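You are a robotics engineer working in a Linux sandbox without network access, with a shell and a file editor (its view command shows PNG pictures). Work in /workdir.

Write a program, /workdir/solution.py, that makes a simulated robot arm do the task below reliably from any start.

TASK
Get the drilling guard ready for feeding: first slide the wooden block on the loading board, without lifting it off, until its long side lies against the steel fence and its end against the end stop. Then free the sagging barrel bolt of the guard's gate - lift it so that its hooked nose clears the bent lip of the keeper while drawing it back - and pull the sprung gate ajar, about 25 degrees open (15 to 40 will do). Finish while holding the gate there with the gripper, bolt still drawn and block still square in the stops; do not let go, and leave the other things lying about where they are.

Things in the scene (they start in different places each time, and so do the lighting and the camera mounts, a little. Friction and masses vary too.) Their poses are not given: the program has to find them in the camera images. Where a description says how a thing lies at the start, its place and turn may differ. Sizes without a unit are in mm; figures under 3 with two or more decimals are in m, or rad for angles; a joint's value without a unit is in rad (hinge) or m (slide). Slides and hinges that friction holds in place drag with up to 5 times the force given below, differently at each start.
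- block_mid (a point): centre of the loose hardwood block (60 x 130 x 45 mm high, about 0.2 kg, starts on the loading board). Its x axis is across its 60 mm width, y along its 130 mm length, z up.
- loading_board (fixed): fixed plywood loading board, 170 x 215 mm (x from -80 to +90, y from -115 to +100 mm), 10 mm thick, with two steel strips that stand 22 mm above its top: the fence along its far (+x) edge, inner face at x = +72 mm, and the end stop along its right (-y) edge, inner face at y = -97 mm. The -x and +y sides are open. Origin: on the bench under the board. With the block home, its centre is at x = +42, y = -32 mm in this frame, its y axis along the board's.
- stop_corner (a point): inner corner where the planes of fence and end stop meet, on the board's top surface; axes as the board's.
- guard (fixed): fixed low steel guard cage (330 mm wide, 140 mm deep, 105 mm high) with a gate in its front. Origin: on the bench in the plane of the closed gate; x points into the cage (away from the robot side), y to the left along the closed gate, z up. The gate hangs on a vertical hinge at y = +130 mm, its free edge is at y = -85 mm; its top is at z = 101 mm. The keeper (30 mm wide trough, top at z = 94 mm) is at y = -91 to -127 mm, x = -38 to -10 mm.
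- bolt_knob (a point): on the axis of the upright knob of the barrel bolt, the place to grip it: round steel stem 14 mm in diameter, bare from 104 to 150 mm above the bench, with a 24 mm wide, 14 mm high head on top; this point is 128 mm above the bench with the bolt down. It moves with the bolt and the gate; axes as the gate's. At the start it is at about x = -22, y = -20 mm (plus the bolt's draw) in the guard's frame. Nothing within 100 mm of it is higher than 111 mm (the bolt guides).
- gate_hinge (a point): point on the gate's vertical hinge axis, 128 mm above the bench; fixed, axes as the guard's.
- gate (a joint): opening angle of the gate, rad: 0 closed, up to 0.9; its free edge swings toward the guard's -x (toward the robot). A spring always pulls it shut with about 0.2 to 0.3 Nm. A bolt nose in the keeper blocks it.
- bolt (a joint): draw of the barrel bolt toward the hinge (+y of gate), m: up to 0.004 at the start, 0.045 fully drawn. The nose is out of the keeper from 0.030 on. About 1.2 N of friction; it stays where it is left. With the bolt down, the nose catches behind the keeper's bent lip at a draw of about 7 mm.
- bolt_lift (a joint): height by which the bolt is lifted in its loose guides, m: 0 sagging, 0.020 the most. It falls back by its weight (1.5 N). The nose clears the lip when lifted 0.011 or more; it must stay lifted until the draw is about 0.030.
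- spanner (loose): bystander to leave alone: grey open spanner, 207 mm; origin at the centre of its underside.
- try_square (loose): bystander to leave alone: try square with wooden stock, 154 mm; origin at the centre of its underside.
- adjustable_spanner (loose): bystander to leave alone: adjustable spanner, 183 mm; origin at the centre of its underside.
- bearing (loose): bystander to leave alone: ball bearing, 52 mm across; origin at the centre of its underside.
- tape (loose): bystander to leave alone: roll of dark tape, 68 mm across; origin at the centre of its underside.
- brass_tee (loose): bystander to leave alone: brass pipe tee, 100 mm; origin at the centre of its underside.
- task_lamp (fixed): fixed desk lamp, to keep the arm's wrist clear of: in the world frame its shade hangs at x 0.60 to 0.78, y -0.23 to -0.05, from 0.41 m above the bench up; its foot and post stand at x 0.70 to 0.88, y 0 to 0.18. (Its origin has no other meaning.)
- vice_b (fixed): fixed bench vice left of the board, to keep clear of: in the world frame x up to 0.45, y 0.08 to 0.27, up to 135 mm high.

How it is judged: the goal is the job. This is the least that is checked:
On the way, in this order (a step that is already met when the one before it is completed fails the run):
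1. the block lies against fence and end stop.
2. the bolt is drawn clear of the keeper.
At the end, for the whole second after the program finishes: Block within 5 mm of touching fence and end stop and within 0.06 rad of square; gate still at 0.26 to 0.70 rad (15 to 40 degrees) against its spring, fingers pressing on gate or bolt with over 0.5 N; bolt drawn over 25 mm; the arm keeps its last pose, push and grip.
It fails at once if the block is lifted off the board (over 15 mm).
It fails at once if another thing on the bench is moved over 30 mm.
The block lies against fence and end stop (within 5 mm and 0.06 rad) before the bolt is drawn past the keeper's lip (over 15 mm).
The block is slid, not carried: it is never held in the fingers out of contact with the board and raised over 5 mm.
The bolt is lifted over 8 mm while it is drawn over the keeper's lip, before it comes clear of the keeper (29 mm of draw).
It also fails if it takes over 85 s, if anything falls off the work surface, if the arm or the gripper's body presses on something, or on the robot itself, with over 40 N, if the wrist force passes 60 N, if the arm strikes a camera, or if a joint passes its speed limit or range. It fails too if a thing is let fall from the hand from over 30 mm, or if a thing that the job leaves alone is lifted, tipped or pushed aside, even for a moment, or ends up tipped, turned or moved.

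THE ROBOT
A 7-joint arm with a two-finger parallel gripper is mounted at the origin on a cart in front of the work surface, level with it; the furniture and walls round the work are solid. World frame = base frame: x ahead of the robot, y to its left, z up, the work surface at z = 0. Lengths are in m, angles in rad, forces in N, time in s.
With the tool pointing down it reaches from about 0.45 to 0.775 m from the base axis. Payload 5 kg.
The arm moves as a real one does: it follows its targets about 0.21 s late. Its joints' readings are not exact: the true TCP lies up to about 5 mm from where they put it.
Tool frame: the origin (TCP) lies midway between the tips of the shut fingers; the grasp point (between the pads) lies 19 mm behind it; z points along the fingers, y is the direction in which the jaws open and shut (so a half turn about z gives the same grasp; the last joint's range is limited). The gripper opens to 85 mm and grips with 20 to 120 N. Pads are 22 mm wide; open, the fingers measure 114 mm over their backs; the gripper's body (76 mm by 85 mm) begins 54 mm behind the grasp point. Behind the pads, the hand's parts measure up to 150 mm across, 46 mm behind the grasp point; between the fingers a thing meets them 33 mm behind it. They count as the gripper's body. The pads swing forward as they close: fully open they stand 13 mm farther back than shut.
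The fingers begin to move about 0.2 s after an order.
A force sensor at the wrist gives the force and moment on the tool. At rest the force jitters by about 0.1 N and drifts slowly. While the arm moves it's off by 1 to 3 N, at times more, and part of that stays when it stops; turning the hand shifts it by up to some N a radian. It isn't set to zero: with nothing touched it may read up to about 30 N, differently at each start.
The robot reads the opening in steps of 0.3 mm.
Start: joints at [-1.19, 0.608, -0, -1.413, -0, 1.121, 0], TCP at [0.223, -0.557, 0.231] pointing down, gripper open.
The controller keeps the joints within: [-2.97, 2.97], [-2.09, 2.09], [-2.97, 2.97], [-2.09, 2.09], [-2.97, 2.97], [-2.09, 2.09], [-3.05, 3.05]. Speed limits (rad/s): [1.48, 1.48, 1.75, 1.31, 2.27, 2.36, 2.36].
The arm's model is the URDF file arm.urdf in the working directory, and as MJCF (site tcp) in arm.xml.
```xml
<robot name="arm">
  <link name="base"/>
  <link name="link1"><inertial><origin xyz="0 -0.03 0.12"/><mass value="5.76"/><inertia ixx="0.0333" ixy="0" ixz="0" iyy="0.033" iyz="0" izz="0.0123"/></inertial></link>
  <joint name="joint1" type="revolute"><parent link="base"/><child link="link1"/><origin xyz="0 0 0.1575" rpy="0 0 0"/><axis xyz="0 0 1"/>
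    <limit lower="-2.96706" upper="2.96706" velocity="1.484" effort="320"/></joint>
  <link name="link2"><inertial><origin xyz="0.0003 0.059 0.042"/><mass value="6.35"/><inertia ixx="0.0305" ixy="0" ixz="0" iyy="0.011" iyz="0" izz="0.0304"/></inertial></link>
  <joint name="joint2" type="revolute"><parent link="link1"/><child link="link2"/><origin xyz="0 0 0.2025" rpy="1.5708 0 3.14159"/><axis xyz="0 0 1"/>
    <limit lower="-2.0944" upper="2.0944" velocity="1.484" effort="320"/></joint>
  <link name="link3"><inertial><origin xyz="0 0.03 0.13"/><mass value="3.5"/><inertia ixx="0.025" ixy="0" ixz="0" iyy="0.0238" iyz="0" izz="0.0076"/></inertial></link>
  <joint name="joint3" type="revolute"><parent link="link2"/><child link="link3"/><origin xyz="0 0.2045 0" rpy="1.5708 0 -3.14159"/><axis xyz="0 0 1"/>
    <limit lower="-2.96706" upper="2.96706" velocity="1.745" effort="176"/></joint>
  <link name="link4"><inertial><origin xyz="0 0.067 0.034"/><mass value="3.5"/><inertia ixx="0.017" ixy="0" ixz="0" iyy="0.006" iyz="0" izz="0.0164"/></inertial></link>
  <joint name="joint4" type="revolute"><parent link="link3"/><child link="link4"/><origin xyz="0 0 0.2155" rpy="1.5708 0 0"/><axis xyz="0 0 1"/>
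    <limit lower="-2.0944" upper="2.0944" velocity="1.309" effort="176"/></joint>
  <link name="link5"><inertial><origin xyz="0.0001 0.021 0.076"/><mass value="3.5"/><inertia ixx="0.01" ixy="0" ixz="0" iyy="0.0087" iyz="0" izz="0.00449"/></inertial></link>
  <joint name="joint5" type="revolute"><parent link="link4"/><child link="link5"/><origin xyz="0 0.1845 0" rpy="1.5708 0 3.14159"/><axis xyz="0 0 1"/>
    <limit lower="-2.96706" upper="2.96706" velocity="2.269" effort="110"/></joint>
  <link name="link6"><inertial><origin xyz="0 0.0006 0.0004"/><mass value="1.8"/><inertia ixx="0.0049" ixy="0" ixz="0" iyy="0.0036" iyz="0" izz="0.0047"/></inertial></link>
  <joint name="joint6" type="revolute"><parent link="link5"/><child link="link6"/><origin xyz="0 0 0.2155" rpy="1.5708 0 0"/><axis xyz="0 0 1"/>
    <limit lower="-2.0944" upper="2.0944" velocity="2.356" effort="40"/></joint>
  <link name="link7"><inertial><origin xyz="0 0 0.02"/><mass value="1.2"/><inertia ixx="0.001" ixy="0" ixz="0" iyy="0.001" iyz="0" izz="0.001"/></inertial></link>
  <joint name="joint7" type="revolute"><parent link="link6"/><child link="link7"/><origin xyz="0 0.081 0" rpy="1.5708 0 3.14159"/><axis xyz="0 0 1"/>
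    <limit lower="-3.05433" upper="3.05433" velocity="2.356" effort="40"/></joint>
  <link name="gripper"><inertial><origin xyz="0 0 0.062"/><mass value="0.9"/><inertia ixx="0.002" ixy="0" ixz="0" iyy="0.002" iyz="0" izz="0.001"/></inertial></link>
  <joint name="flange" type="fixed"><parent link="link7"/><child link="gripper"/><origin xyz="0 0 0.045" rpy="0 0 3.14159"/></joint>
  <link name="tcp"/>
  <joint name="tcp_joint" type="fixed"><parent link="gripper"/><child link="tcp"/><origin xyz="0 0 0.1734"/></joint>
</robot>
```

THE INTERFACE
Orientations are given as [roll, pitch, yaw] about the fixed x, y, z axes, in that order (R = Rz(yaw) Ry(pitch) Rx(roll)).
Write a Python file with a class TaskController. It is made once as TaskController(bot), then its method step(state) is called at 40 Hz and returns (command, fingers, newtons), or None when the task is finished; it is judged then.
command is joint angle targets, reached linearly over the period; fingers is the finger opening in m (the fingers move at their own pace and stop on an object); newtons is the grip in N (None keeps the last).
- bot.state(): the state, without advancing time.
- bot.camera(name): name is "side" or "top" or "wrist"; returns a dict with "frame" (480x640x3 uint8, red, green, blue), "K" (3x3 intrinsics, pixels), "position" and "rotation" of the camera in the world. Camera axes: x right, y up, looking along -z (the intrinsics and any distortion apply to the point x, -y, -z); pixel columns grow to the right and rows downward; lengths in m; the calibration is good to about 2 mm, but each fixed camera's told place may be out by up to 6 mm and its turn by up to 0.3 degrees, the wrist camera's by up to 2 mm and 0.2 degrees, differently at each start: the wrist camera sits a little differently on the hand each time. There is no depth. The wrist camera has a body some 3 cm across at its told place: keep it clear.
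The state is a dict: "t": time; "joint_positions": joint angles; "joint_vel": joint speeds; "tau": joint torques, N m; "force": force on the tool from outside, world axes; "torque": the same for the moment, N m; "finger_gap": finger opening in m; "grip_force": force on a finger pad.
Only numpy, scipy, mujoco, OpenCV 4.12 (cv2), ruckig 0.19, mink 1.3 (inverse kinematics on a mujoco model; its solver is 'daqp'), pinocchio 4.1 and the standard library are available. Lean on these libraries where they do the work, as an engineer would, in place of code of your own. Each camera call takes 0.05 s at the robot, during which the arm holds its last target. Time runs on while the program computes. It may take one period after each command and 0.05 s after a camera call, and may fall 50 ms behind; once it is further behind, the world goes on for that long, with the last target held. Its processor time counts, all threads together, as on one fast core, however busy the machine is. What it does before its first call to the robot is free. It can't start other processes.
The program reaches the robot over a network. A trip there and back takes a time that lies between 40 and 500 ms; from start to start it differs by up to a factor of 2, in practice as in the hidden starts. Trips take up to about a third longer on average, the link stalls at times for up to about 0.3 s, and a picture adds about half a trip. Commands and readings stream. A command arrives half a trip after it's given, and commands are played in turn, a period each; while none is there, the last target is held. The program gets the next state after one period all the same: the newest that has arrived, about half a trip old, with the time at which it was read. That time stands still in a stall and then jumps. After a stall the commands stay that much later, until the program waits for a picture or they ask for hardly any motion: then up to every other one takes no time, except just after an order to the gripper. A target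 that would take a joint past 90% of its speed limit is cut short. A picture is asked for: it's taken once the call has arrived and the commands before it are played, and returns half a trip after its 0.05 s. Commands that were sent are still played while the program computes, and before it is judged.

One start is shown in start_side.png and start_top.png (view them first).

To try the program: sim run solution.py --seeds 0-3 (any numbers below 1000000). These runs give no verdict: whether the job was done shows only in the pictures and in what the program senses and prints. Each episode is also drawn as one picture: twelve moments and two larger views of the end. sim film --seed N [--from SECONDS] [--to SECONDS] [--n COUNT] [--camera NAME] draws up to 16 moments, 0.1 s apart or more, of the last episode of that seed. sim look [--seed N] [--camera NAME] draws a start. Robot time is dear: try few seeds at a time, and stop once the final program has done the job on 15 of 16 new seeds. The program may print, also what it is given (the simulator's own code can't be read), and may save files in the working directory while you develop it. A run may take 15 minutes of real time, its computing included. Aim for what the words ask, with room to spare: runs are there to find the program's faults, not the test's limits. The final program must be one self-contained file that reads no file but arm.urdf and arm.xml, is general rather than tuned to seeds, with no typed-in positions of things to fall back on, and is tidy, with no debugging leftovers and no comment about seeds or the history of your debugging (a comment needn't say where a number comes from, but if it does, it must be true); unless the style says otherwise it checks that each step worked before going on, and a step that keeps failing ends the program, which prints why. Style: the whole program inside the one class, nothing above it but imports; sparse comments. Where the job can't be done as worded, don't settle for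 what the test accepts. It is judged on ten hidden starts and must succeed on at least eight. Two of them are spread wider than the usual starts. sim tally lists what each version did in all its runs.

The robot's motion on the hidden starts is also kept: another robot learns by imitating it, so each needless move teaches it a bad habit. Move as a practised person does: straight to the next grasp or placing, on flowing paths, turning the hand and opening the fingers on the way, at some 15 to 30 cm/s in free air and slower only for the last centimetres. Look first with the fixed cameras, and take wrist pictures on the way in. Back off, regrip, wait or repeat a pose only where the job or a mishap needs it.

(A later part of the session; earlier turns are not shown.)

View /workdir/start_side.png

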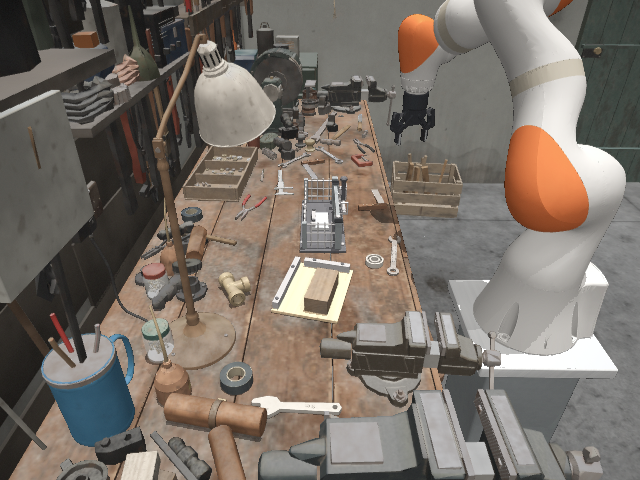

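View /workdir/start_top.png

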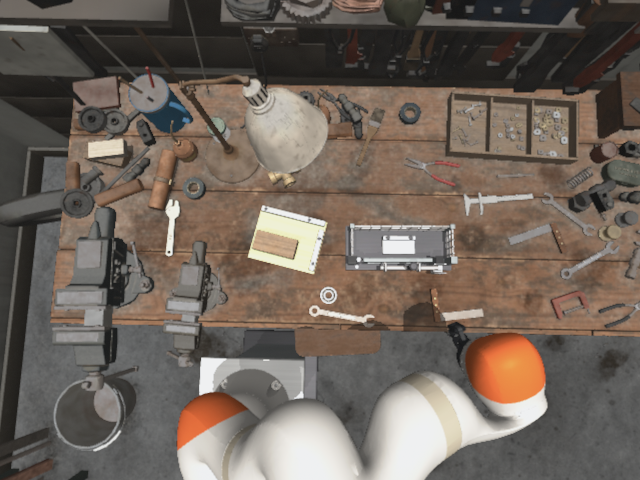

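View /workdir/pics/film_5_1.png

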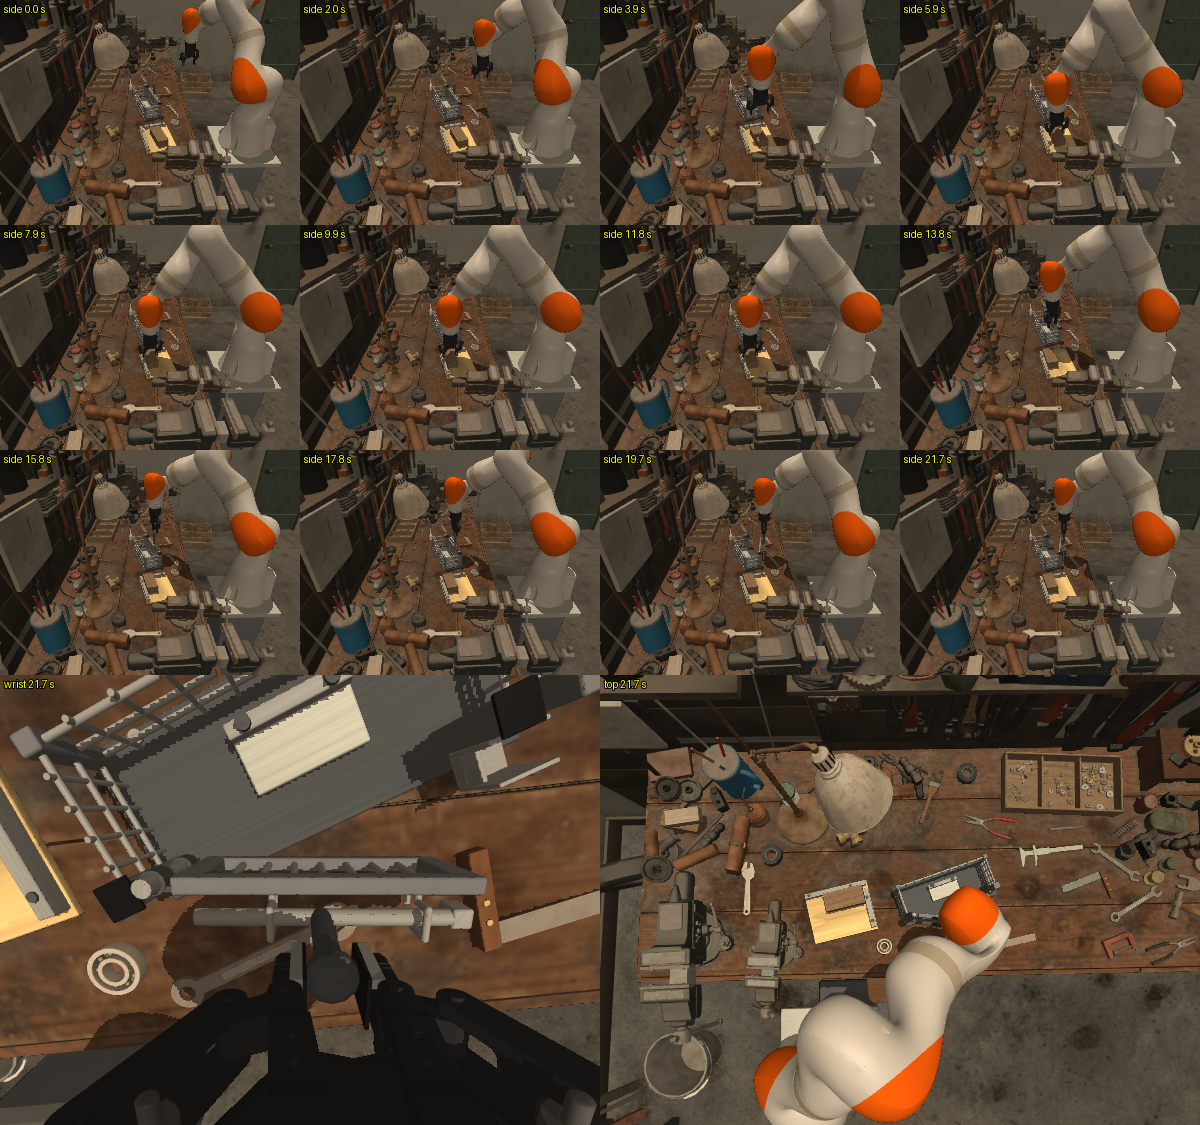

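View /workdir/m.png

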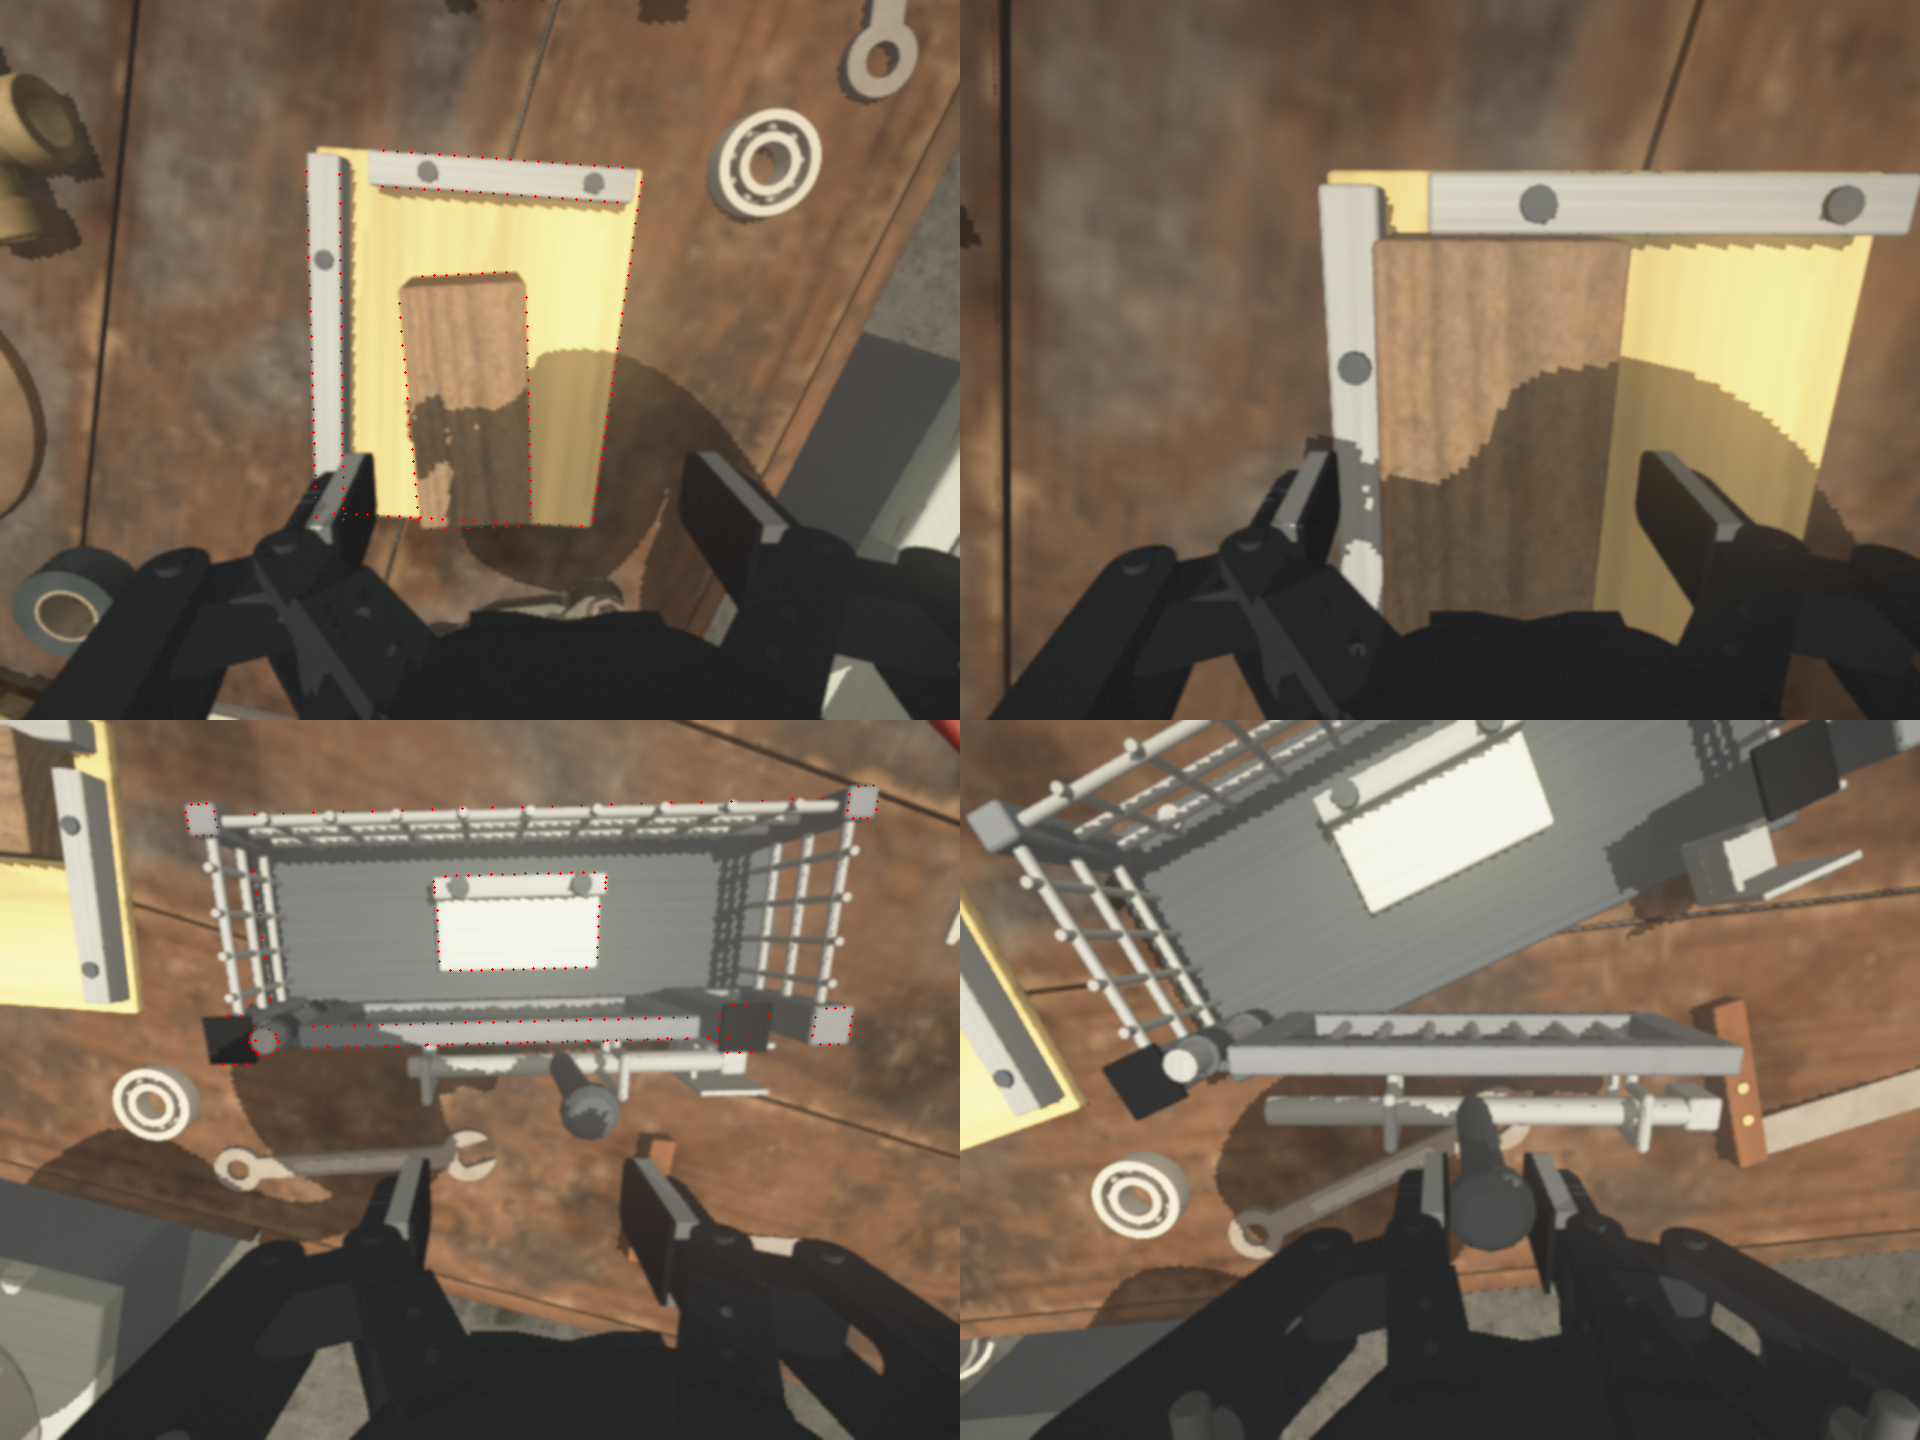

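```bash
cd /workdir; PYTHONPATH=dev python3 - <<'E'
from ed import *
between("    def job(self):","    # ---------------------------------------------------------------- hand poses",'''    def job(self):
        self.centre_wrist_camera()
        board, self.guard, block = self.survey()
        yield from self.seat_block(board, block)
        yield from self.free_bolt()
        yield from self.pull_gate()

    def seat_block(self, board, block):
        grip = self.choose_grip(board, block)
        straddled = False
        for _ in range(3):
            if straddled:
                route = [self.hand_on(block, grip)]
            else:
                yield from self.travel(self.board_view(board, block, grip))
                board, block = self.locate_block(board, block)
                grasp = self.hand_on(block, grip)
                route = [self.backed(grasp, 0.05), grasp]
            if (yield from self.guarded(self.follow(route, 0.22), 15)) and (yield from self.clamp(0.060)):
                yield from self.guarded(self.slide(board, grip), 35)
                block = self.block_in_hand(grip)
            self.fingers = self.OPEN
            yield from self.hold(0.2)
            board, block, straddled = self.locate_released_block(board, block)
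            yield from self.release(self.OPEN)
            x, y, _, yaw = self.relative(board, block) - self.HOME
            print(f"Block {-1000 * x:.1f} mm from the fence, {1000 * y:.1f} mm from the end stop, "
                  f"{yaw:.3f} rad off square.")
            if straddled and max(abs(x), abs(y)) < 0.002 and abs(yaw) < 0.025:
                return
        raise self.Failure("the block does not come to lie in the stops")

    def slide(self, board, grip):
        """Slide the held block nearly home, then creep on until both stops are felt."""
        short = self.hand_on(self.place(board, self.HOME + [-0.001, 0.001, 0, 0]), grip)
        squared = (self.pose + short) / 2
        squared[3] = short[3]
        rise, drags = 0.0, []
        for _ in self.follow([squared, short], 0.10):
            rise += self.ease_off()
            self.shift([0, 0, rise])
            drags.append(np.linalg.norm(self.load()[:2]))
            yield
        firm = np.median(drags[len(drags) // 2:]) + 3.0
        pushes = self.turn([[1, 0, 0], [0, -1, 0]], board[3])
        felt = np.zeros(2, bool)
        for _ in range(round(3 / self.DT)):
            felt |= -pushes @ self.load() > firm
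            if felt.all():
                return
            if self.fresh:
                self.shift(0.002 * self.DT * (~felt @ pushes) + [0, 0, self.ease_off()])
            yield

    def ease_off(self):
        """This period's change of height that keeps the block lightly pressed on the board."""
        return 3e-5 * self.DT * (self.load()[2] - 6.0) * self.fresh

    def free_bolt(self):
        for _ in range(3):
            view = np.r_[self.place(self.guard, self.KNOB + [0, 0.02, 0.215, 0]), 0]
            yield from self.travel(view, self.KNOB_OPEN)
            self.locate_guard()
            grasp = self.hand_on_knob(draw=0.0025)
            if ((yield from self.guarded(self.follow([self.backed(grasp, 0.06), grasp], 0.18), 15))
                    and (yield from self.clamp(0.024))):
                if (yield from self.guarded(self.lift_and_draw(grasp), 25)) and self.holds(0.024):
                    return
                yield from self.follow([grasp], 0.04)
            yield from self.release(self.KNOB_OPEN)
            yield from self.follow([self.backed(self.pose, 0.045)], 0.15)
        raise self.Failure("the bolt does not come free")

    def lift_and_draw(self, grasp):
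        yield from self.follow([self.backed(grasp, self.LIFT)], 0.06)
        yield from self.follow([self.hand_on_knob(self.DRAW, self.LIFT)], 0.06)

    def pull_gate(self):
        arc = np.array([self.hand_on_knob(self.DRAW, self.LIFT, a) for a in np.linspace(0, self.AJAR, 20)])
        if not (yield from self.guarded(self.trace(arc, 0.09), 25)):
            raise self.Failure("the gate is stuck")
        yield from self.hold(0.4)
        angle = self.gate_angle()
        yield
        if not self.holds(0.024):
            raise self.Failure("the knob slipped out of the fingers")
        if abs(angle - self.AJAR) > np.radians(8):
            raise self.Failure(f"the gate stands at {np.degrees(angle):.0f} degrees")
        print(f"Bolt drawn, gate held at {np.degrees(angle):.1f} degrees.")

''')
between("    def hand_on_gate","    def backed",'''    def hand_on_knob(self, draw, lift=0.0, angle=0.0):
        hinge = self.place(self.guard, self.HINGE) - [0, 0, 0, angle]
        knob = self.KNOB - self.HINGE + [0, draw, self.KNOB_GRIP_Z + lift, 0]
        return np.r_[self.place(hinge, knob), 0]

''')
between("    def clamp(","    # ---------------------------------------------------------------- geometry",'''    def load(self):
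        return np.mean(self.forces, axis=0) - self.unloaded

    def guarded(self, motion, limit):
        """Run a motion; if the force passes the limit, stop where the arm is and return False."""
        if self.fingers > 0:
            self.unloaded = np.mean(self.forces, axis=0)
        for _ in motion:
            if np.linalg.norm(self.load()) > limit:
                print(f"Stopped by a force of {np.linalg.norm(self.load()):.0f} N.")
                self.adopt(self.state["joint_positions"])
                yield from self.hold(0.4)
                return False
            yield
        return True

    def adopt(self, joints):
        self.joints = np.array(joints)
        self.arm.update(self.joints)
        tcp = self.arm.get_transform_frame_to_world("tcp", "site")
        _, pitch, yaw = tcp.rotation().as_rpy_radians().roll, *self.pitch_yaw(tcp)
        self.pose = np.r_[tcp.translation(), yaw, -pitch]

    def holds(self, width):
        return abs(self.state["finger_gap"] - width) < 0.004 and self.state["grip_force"] > 0.5 * self.GRIP

    def clamp(self, width):
        """Close the fingers; True once they press on something of this width."""
        self.fingers = 0.0
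        for _ in range(round(2 / self.DT)):
            if self.state["finger_gap"] > width + 0.018:
                self.unloaded = np.mean(self.forces, axis=0)
            yield
            if self.holds(width):
                return True
        print(f"The fingers closed to {1000 * self.state['finger_gap']:.0f} mm, not {1000 * width:.0f}.")
        return False

    def release(self, opening):
        self.fingers = opening
        for _ in range(round(2 / self.DT)):
            if self.state["grip_force"] < 1 and self.state["finger_gap"] > opening - 0.02:
                return
            yield
        raise self.Failure("the fingers do not open")

''')
rep("""        _, pitch, yaw = tcp.rotation().as_rpy_radians().roll, *self.pitch_yaw(tcp)
        self.pose = np.r_[tcp.translation(), yaw, -pitch]""","""        angles = tcp.rotation().as_rpy_radians()
        self.pose = np.r_[tcp.translation(), angles.yaw, -angles.pitch]""")
between("        self.arm.update(self.state[","        self.script","""        self.adopt(self.state["joint_positions"])
        self.fingers = self.OPEN
        self.fresh = True
        self.forces = [self.state["force"]]
        self.unloaded = self.state["force"]
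        self.camera_offset = 0.0
        self.guard = None
""")
rep("        self.sensed = mink.Configuration(model)\n","")
rep("        model = mujoco","        cv2.setNumThreads(1)\n        model = mujoco")
rep("        self.state = state\n","        self.fresh = state[\"t\"] > self.state[\"t\"]\n        self.state = state\n")
rep("self.forces[-3:]","self.forces[-1:]")
rep("self.fingers, self.newtons","self.fingers, self.GRIP")
rep("OPEN, KNOB_OPEN = 0.085, 0.056","OPEN, KNOB_OPEN, GRIP = 0.085, 0.056, 20.0")
between("        clear = np.ones","                \"layers\"",'''        eye = np.array(shot["position"])
        clear = np.ones(r.shape, bool)
        if name == "wrist":
            eye += self.camera_offset * axes[:, 0]
            # The fingers fill the bottom of the frame, except for the gap between them.
            clear[282:] = False
            if self.state["finger_gap"] > 0.08:
                clear[:395, 275:445] = True
        return {"eye": eye, "lens": shot["K"] @ axes.T, "clear": clear,
''')
between("    def board_edges","    def guard_edges",'''    def board_edges(self, eye, fence="FB"):
        return np.vstack([
            self.face(-80, 90, -115, 100, self.BOARD_TOP, self.YELLOW, 1, "FL", eye, 0.0),
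            self.face(72, 88, -108, 96, self.STRIP_TOP, self.BRIGHT, 1, fence),
            self.face(-70, 58, -113, -97, self.STRIP_TOP, self.BRIGHT, 1, "RL")])

    def loaded_board_edges(self, eye):
        return self.board_edges(eye, fence="B")

    def block_edges(self, eye):
        return self.face(-30, 30, -65, 65, self.BLOCK_TOP, self.YELLOW, -1, "FRBL", eye, self.BOARD_TOP)

    def seated_block_edges(self, eye):
        return np.vstack([
            self.face(-30, 30, -65, 65, self.BLOCK_TOP, self.YELLOW, -1, "F", eye, self.BOARD_TOP),
            self.face(-30, 30, -65, 65, self.BLOCK_TOP, self.GREY, -1, "RB", eye, self.STRIP_TOP)])

''')
between("    def knob_edges","    def lay",'''    def gate_edges(self, eye):
        """The gate's rail, from the hinge."""
        return self.face(-5.5, 5.5, -215, -15, 0.101, self.BRIGHT, 1, "FB")

    def pad_edges(self, eye):
        """The inner edges of the open pads' tips, from the TCP."""
        return np.vstack([self.edge(*ends, 0.013, self.BRIGHT, -1, pitch=2)
                          for ends in (((-9, 42.5), (9, 42.5)), ((9, -42.5), (-9, -42.5)))])

''')
rep("def edge(a, b, z, layer, sign):","def edge(a, b, z, layer, sign, pitch=7):");rep("int(length / 7)","int(length / pitch)")
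rep("def disc(x, y, z, radius, layer, sign, angles=np.arange(0, 360, 30)):\n        out = np.c_[np.cos(np.radians(angles)), np.sin(np.radians(angles)), 0 * angles]","def disc(x, y, z, radius, layer, sign):\n        angles = np.radians(np.arange(0, 360, 30))\n        out = np.c_[np.cos(angles), np.sin(angles), 0 * angles]")
i=s.index("    def seated(self")
import ed
ed.s=ed.s[:ed.s.index("    def seated(self")]+'''    def locate_released_block(self, board, block):
        """Board and block from just above; the flag says whether both were made out."""
        pic = self.picture("wrist")
        slack = np.array([0.003, 0.003, 1e-5, 0.03])
        board, share = self.refine(pic, self.loaded_board_edges, board, slack)
        block = self.search(pic, self.seated_block_edges, block, (0.006, 0.008, 0.05), 0.001, 1.2)
        block, block_share = self.refine(pic, self.seated_block_edges, block, slack)
        return board, block, min(share, block_share) > 0.4

    def locate_guard(self):
        pic = self.picture("wrist")
        guard = self.search(pic, self.guard_edges, self.guard, (0.022, 0.022, 0.05), 0.002, 1.5, stride=2)
        self.guard, share = self.refine(pic, self.guard_edges, guard, np.array([0.01, 0.01, 0.003, 0.1]))
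        if share < 0.3:
            raise self.Failure("cannot make out the guard from the wrist")

    def gate_angle(self):
        pic = self.picture("wrist")
        halfway = self.place(self.guard, self.HINGE) - [0, 0, 0, 0.45]
        gate = self.search(pic, self.gate_edges, halfway, (0.002, 0, 0.46), 0.001, 1.5)
        return self.guard[3] - gate[3]
'''
rep("    def survey(self):",'''    def centre_wrist_camera(self):
        """Measure how far the camera sits to the side of its told place, from the open pads."""
        pic = self.picture("wrist")
        pic["clear"][:] = True
        hand = self.pose[:4]
        pads = self.search(pic, self.pad_edges, hand, (0, 0.0045, 0), 0.0005, 1.0)
        pads, share = self.refine(pic, self.pad_edges, pads, np.array([0.005, 0.005, 0.001, 1e-5]))
        if share > 0.7:
            self.camera_offset = self.relative(hand, pads)[1]

    def survey(self):''')
save()
s=open('dev/wrap.txt').read()
s=s.replace("        super().__init__(B())","        super().__init__(B()); s.sensed=mink.Configuration(s.arm.model)").replace("s.pics[0]","s.pics[1]").replace("s.fits[3:]","s.fits[:1]+s.fits[4:]").replace("s.bot.camera('wrist'); s.bot.camera('top')","s.bot.camera('top'); print('off',s.camera_offset,'tilt',s.log[200][5])").replace(">42",">52")
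open('dev/wrap.txt','w').write(s)
E
cat > dev/t2.py <<'E'
from t1 import *
np.set_printoptions(precision=4,suppress=True)
t.camera_offset=0
for f in sorted(glob.glob('data/p_*')):
    D=pickle.load(open(f,'rb'));t.bot.c=D['wrist'];t.pose=np.array([0.22299062,-0.55700679,0.2313174,-1.19,0]);t.camera_offset=0
    r0=t.refine
    def r(*a):
        x=T.refine(t,*a);print(t.relative(t.pose[:4],x[0]),x[1]);return x
    t.refine=r;t.centre_wrist_camera();print(t.camera_offset);del t.refine
D=pickle.load(open('data/r_57806_5006.pkl','rb'));t.bot.c=D['pics'][1][1]
b,k=t.locate_block(D['fits'][0][2],D['fits'][2][2]);print(b,k,t.relative(D['fits'][3][2],b))
t.bot.c=D['pics'][2][1];t.state={'finger_gap':.06};b,k,ok=t.locate_released_block(b,t.place(b,t.HOME));print(b,t.relative(b,k)-t.HOME,ok)
t.bot.c=D['pics'][3][1];t.guard=D['fits'][1][2];t.locate_guard();t.bot.c=D['pics'][4][1];print(np.degrees(t.gate_angle()))
E
python3 dev/t2.py
```

```text
[-0.      0.0019  0.001  -0.    ] 0.9444444444444444
0.0018503732221049544
[ 0.     -0.0002  0.0016  0.    ] 1.0
-0.00016521417217814263
[ 0.4615 -0.0301  0.0006  0.221 ] [ 0.4621 -0.0198  0.0006  0.3308] [ 0.0002  0.     -0.     -0.0001]
[ 0.4616 -0.0308  0.0006  0.2212] [ 0.0005  0.0001  0.     -0.007 ] True
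25.21014298575622
```

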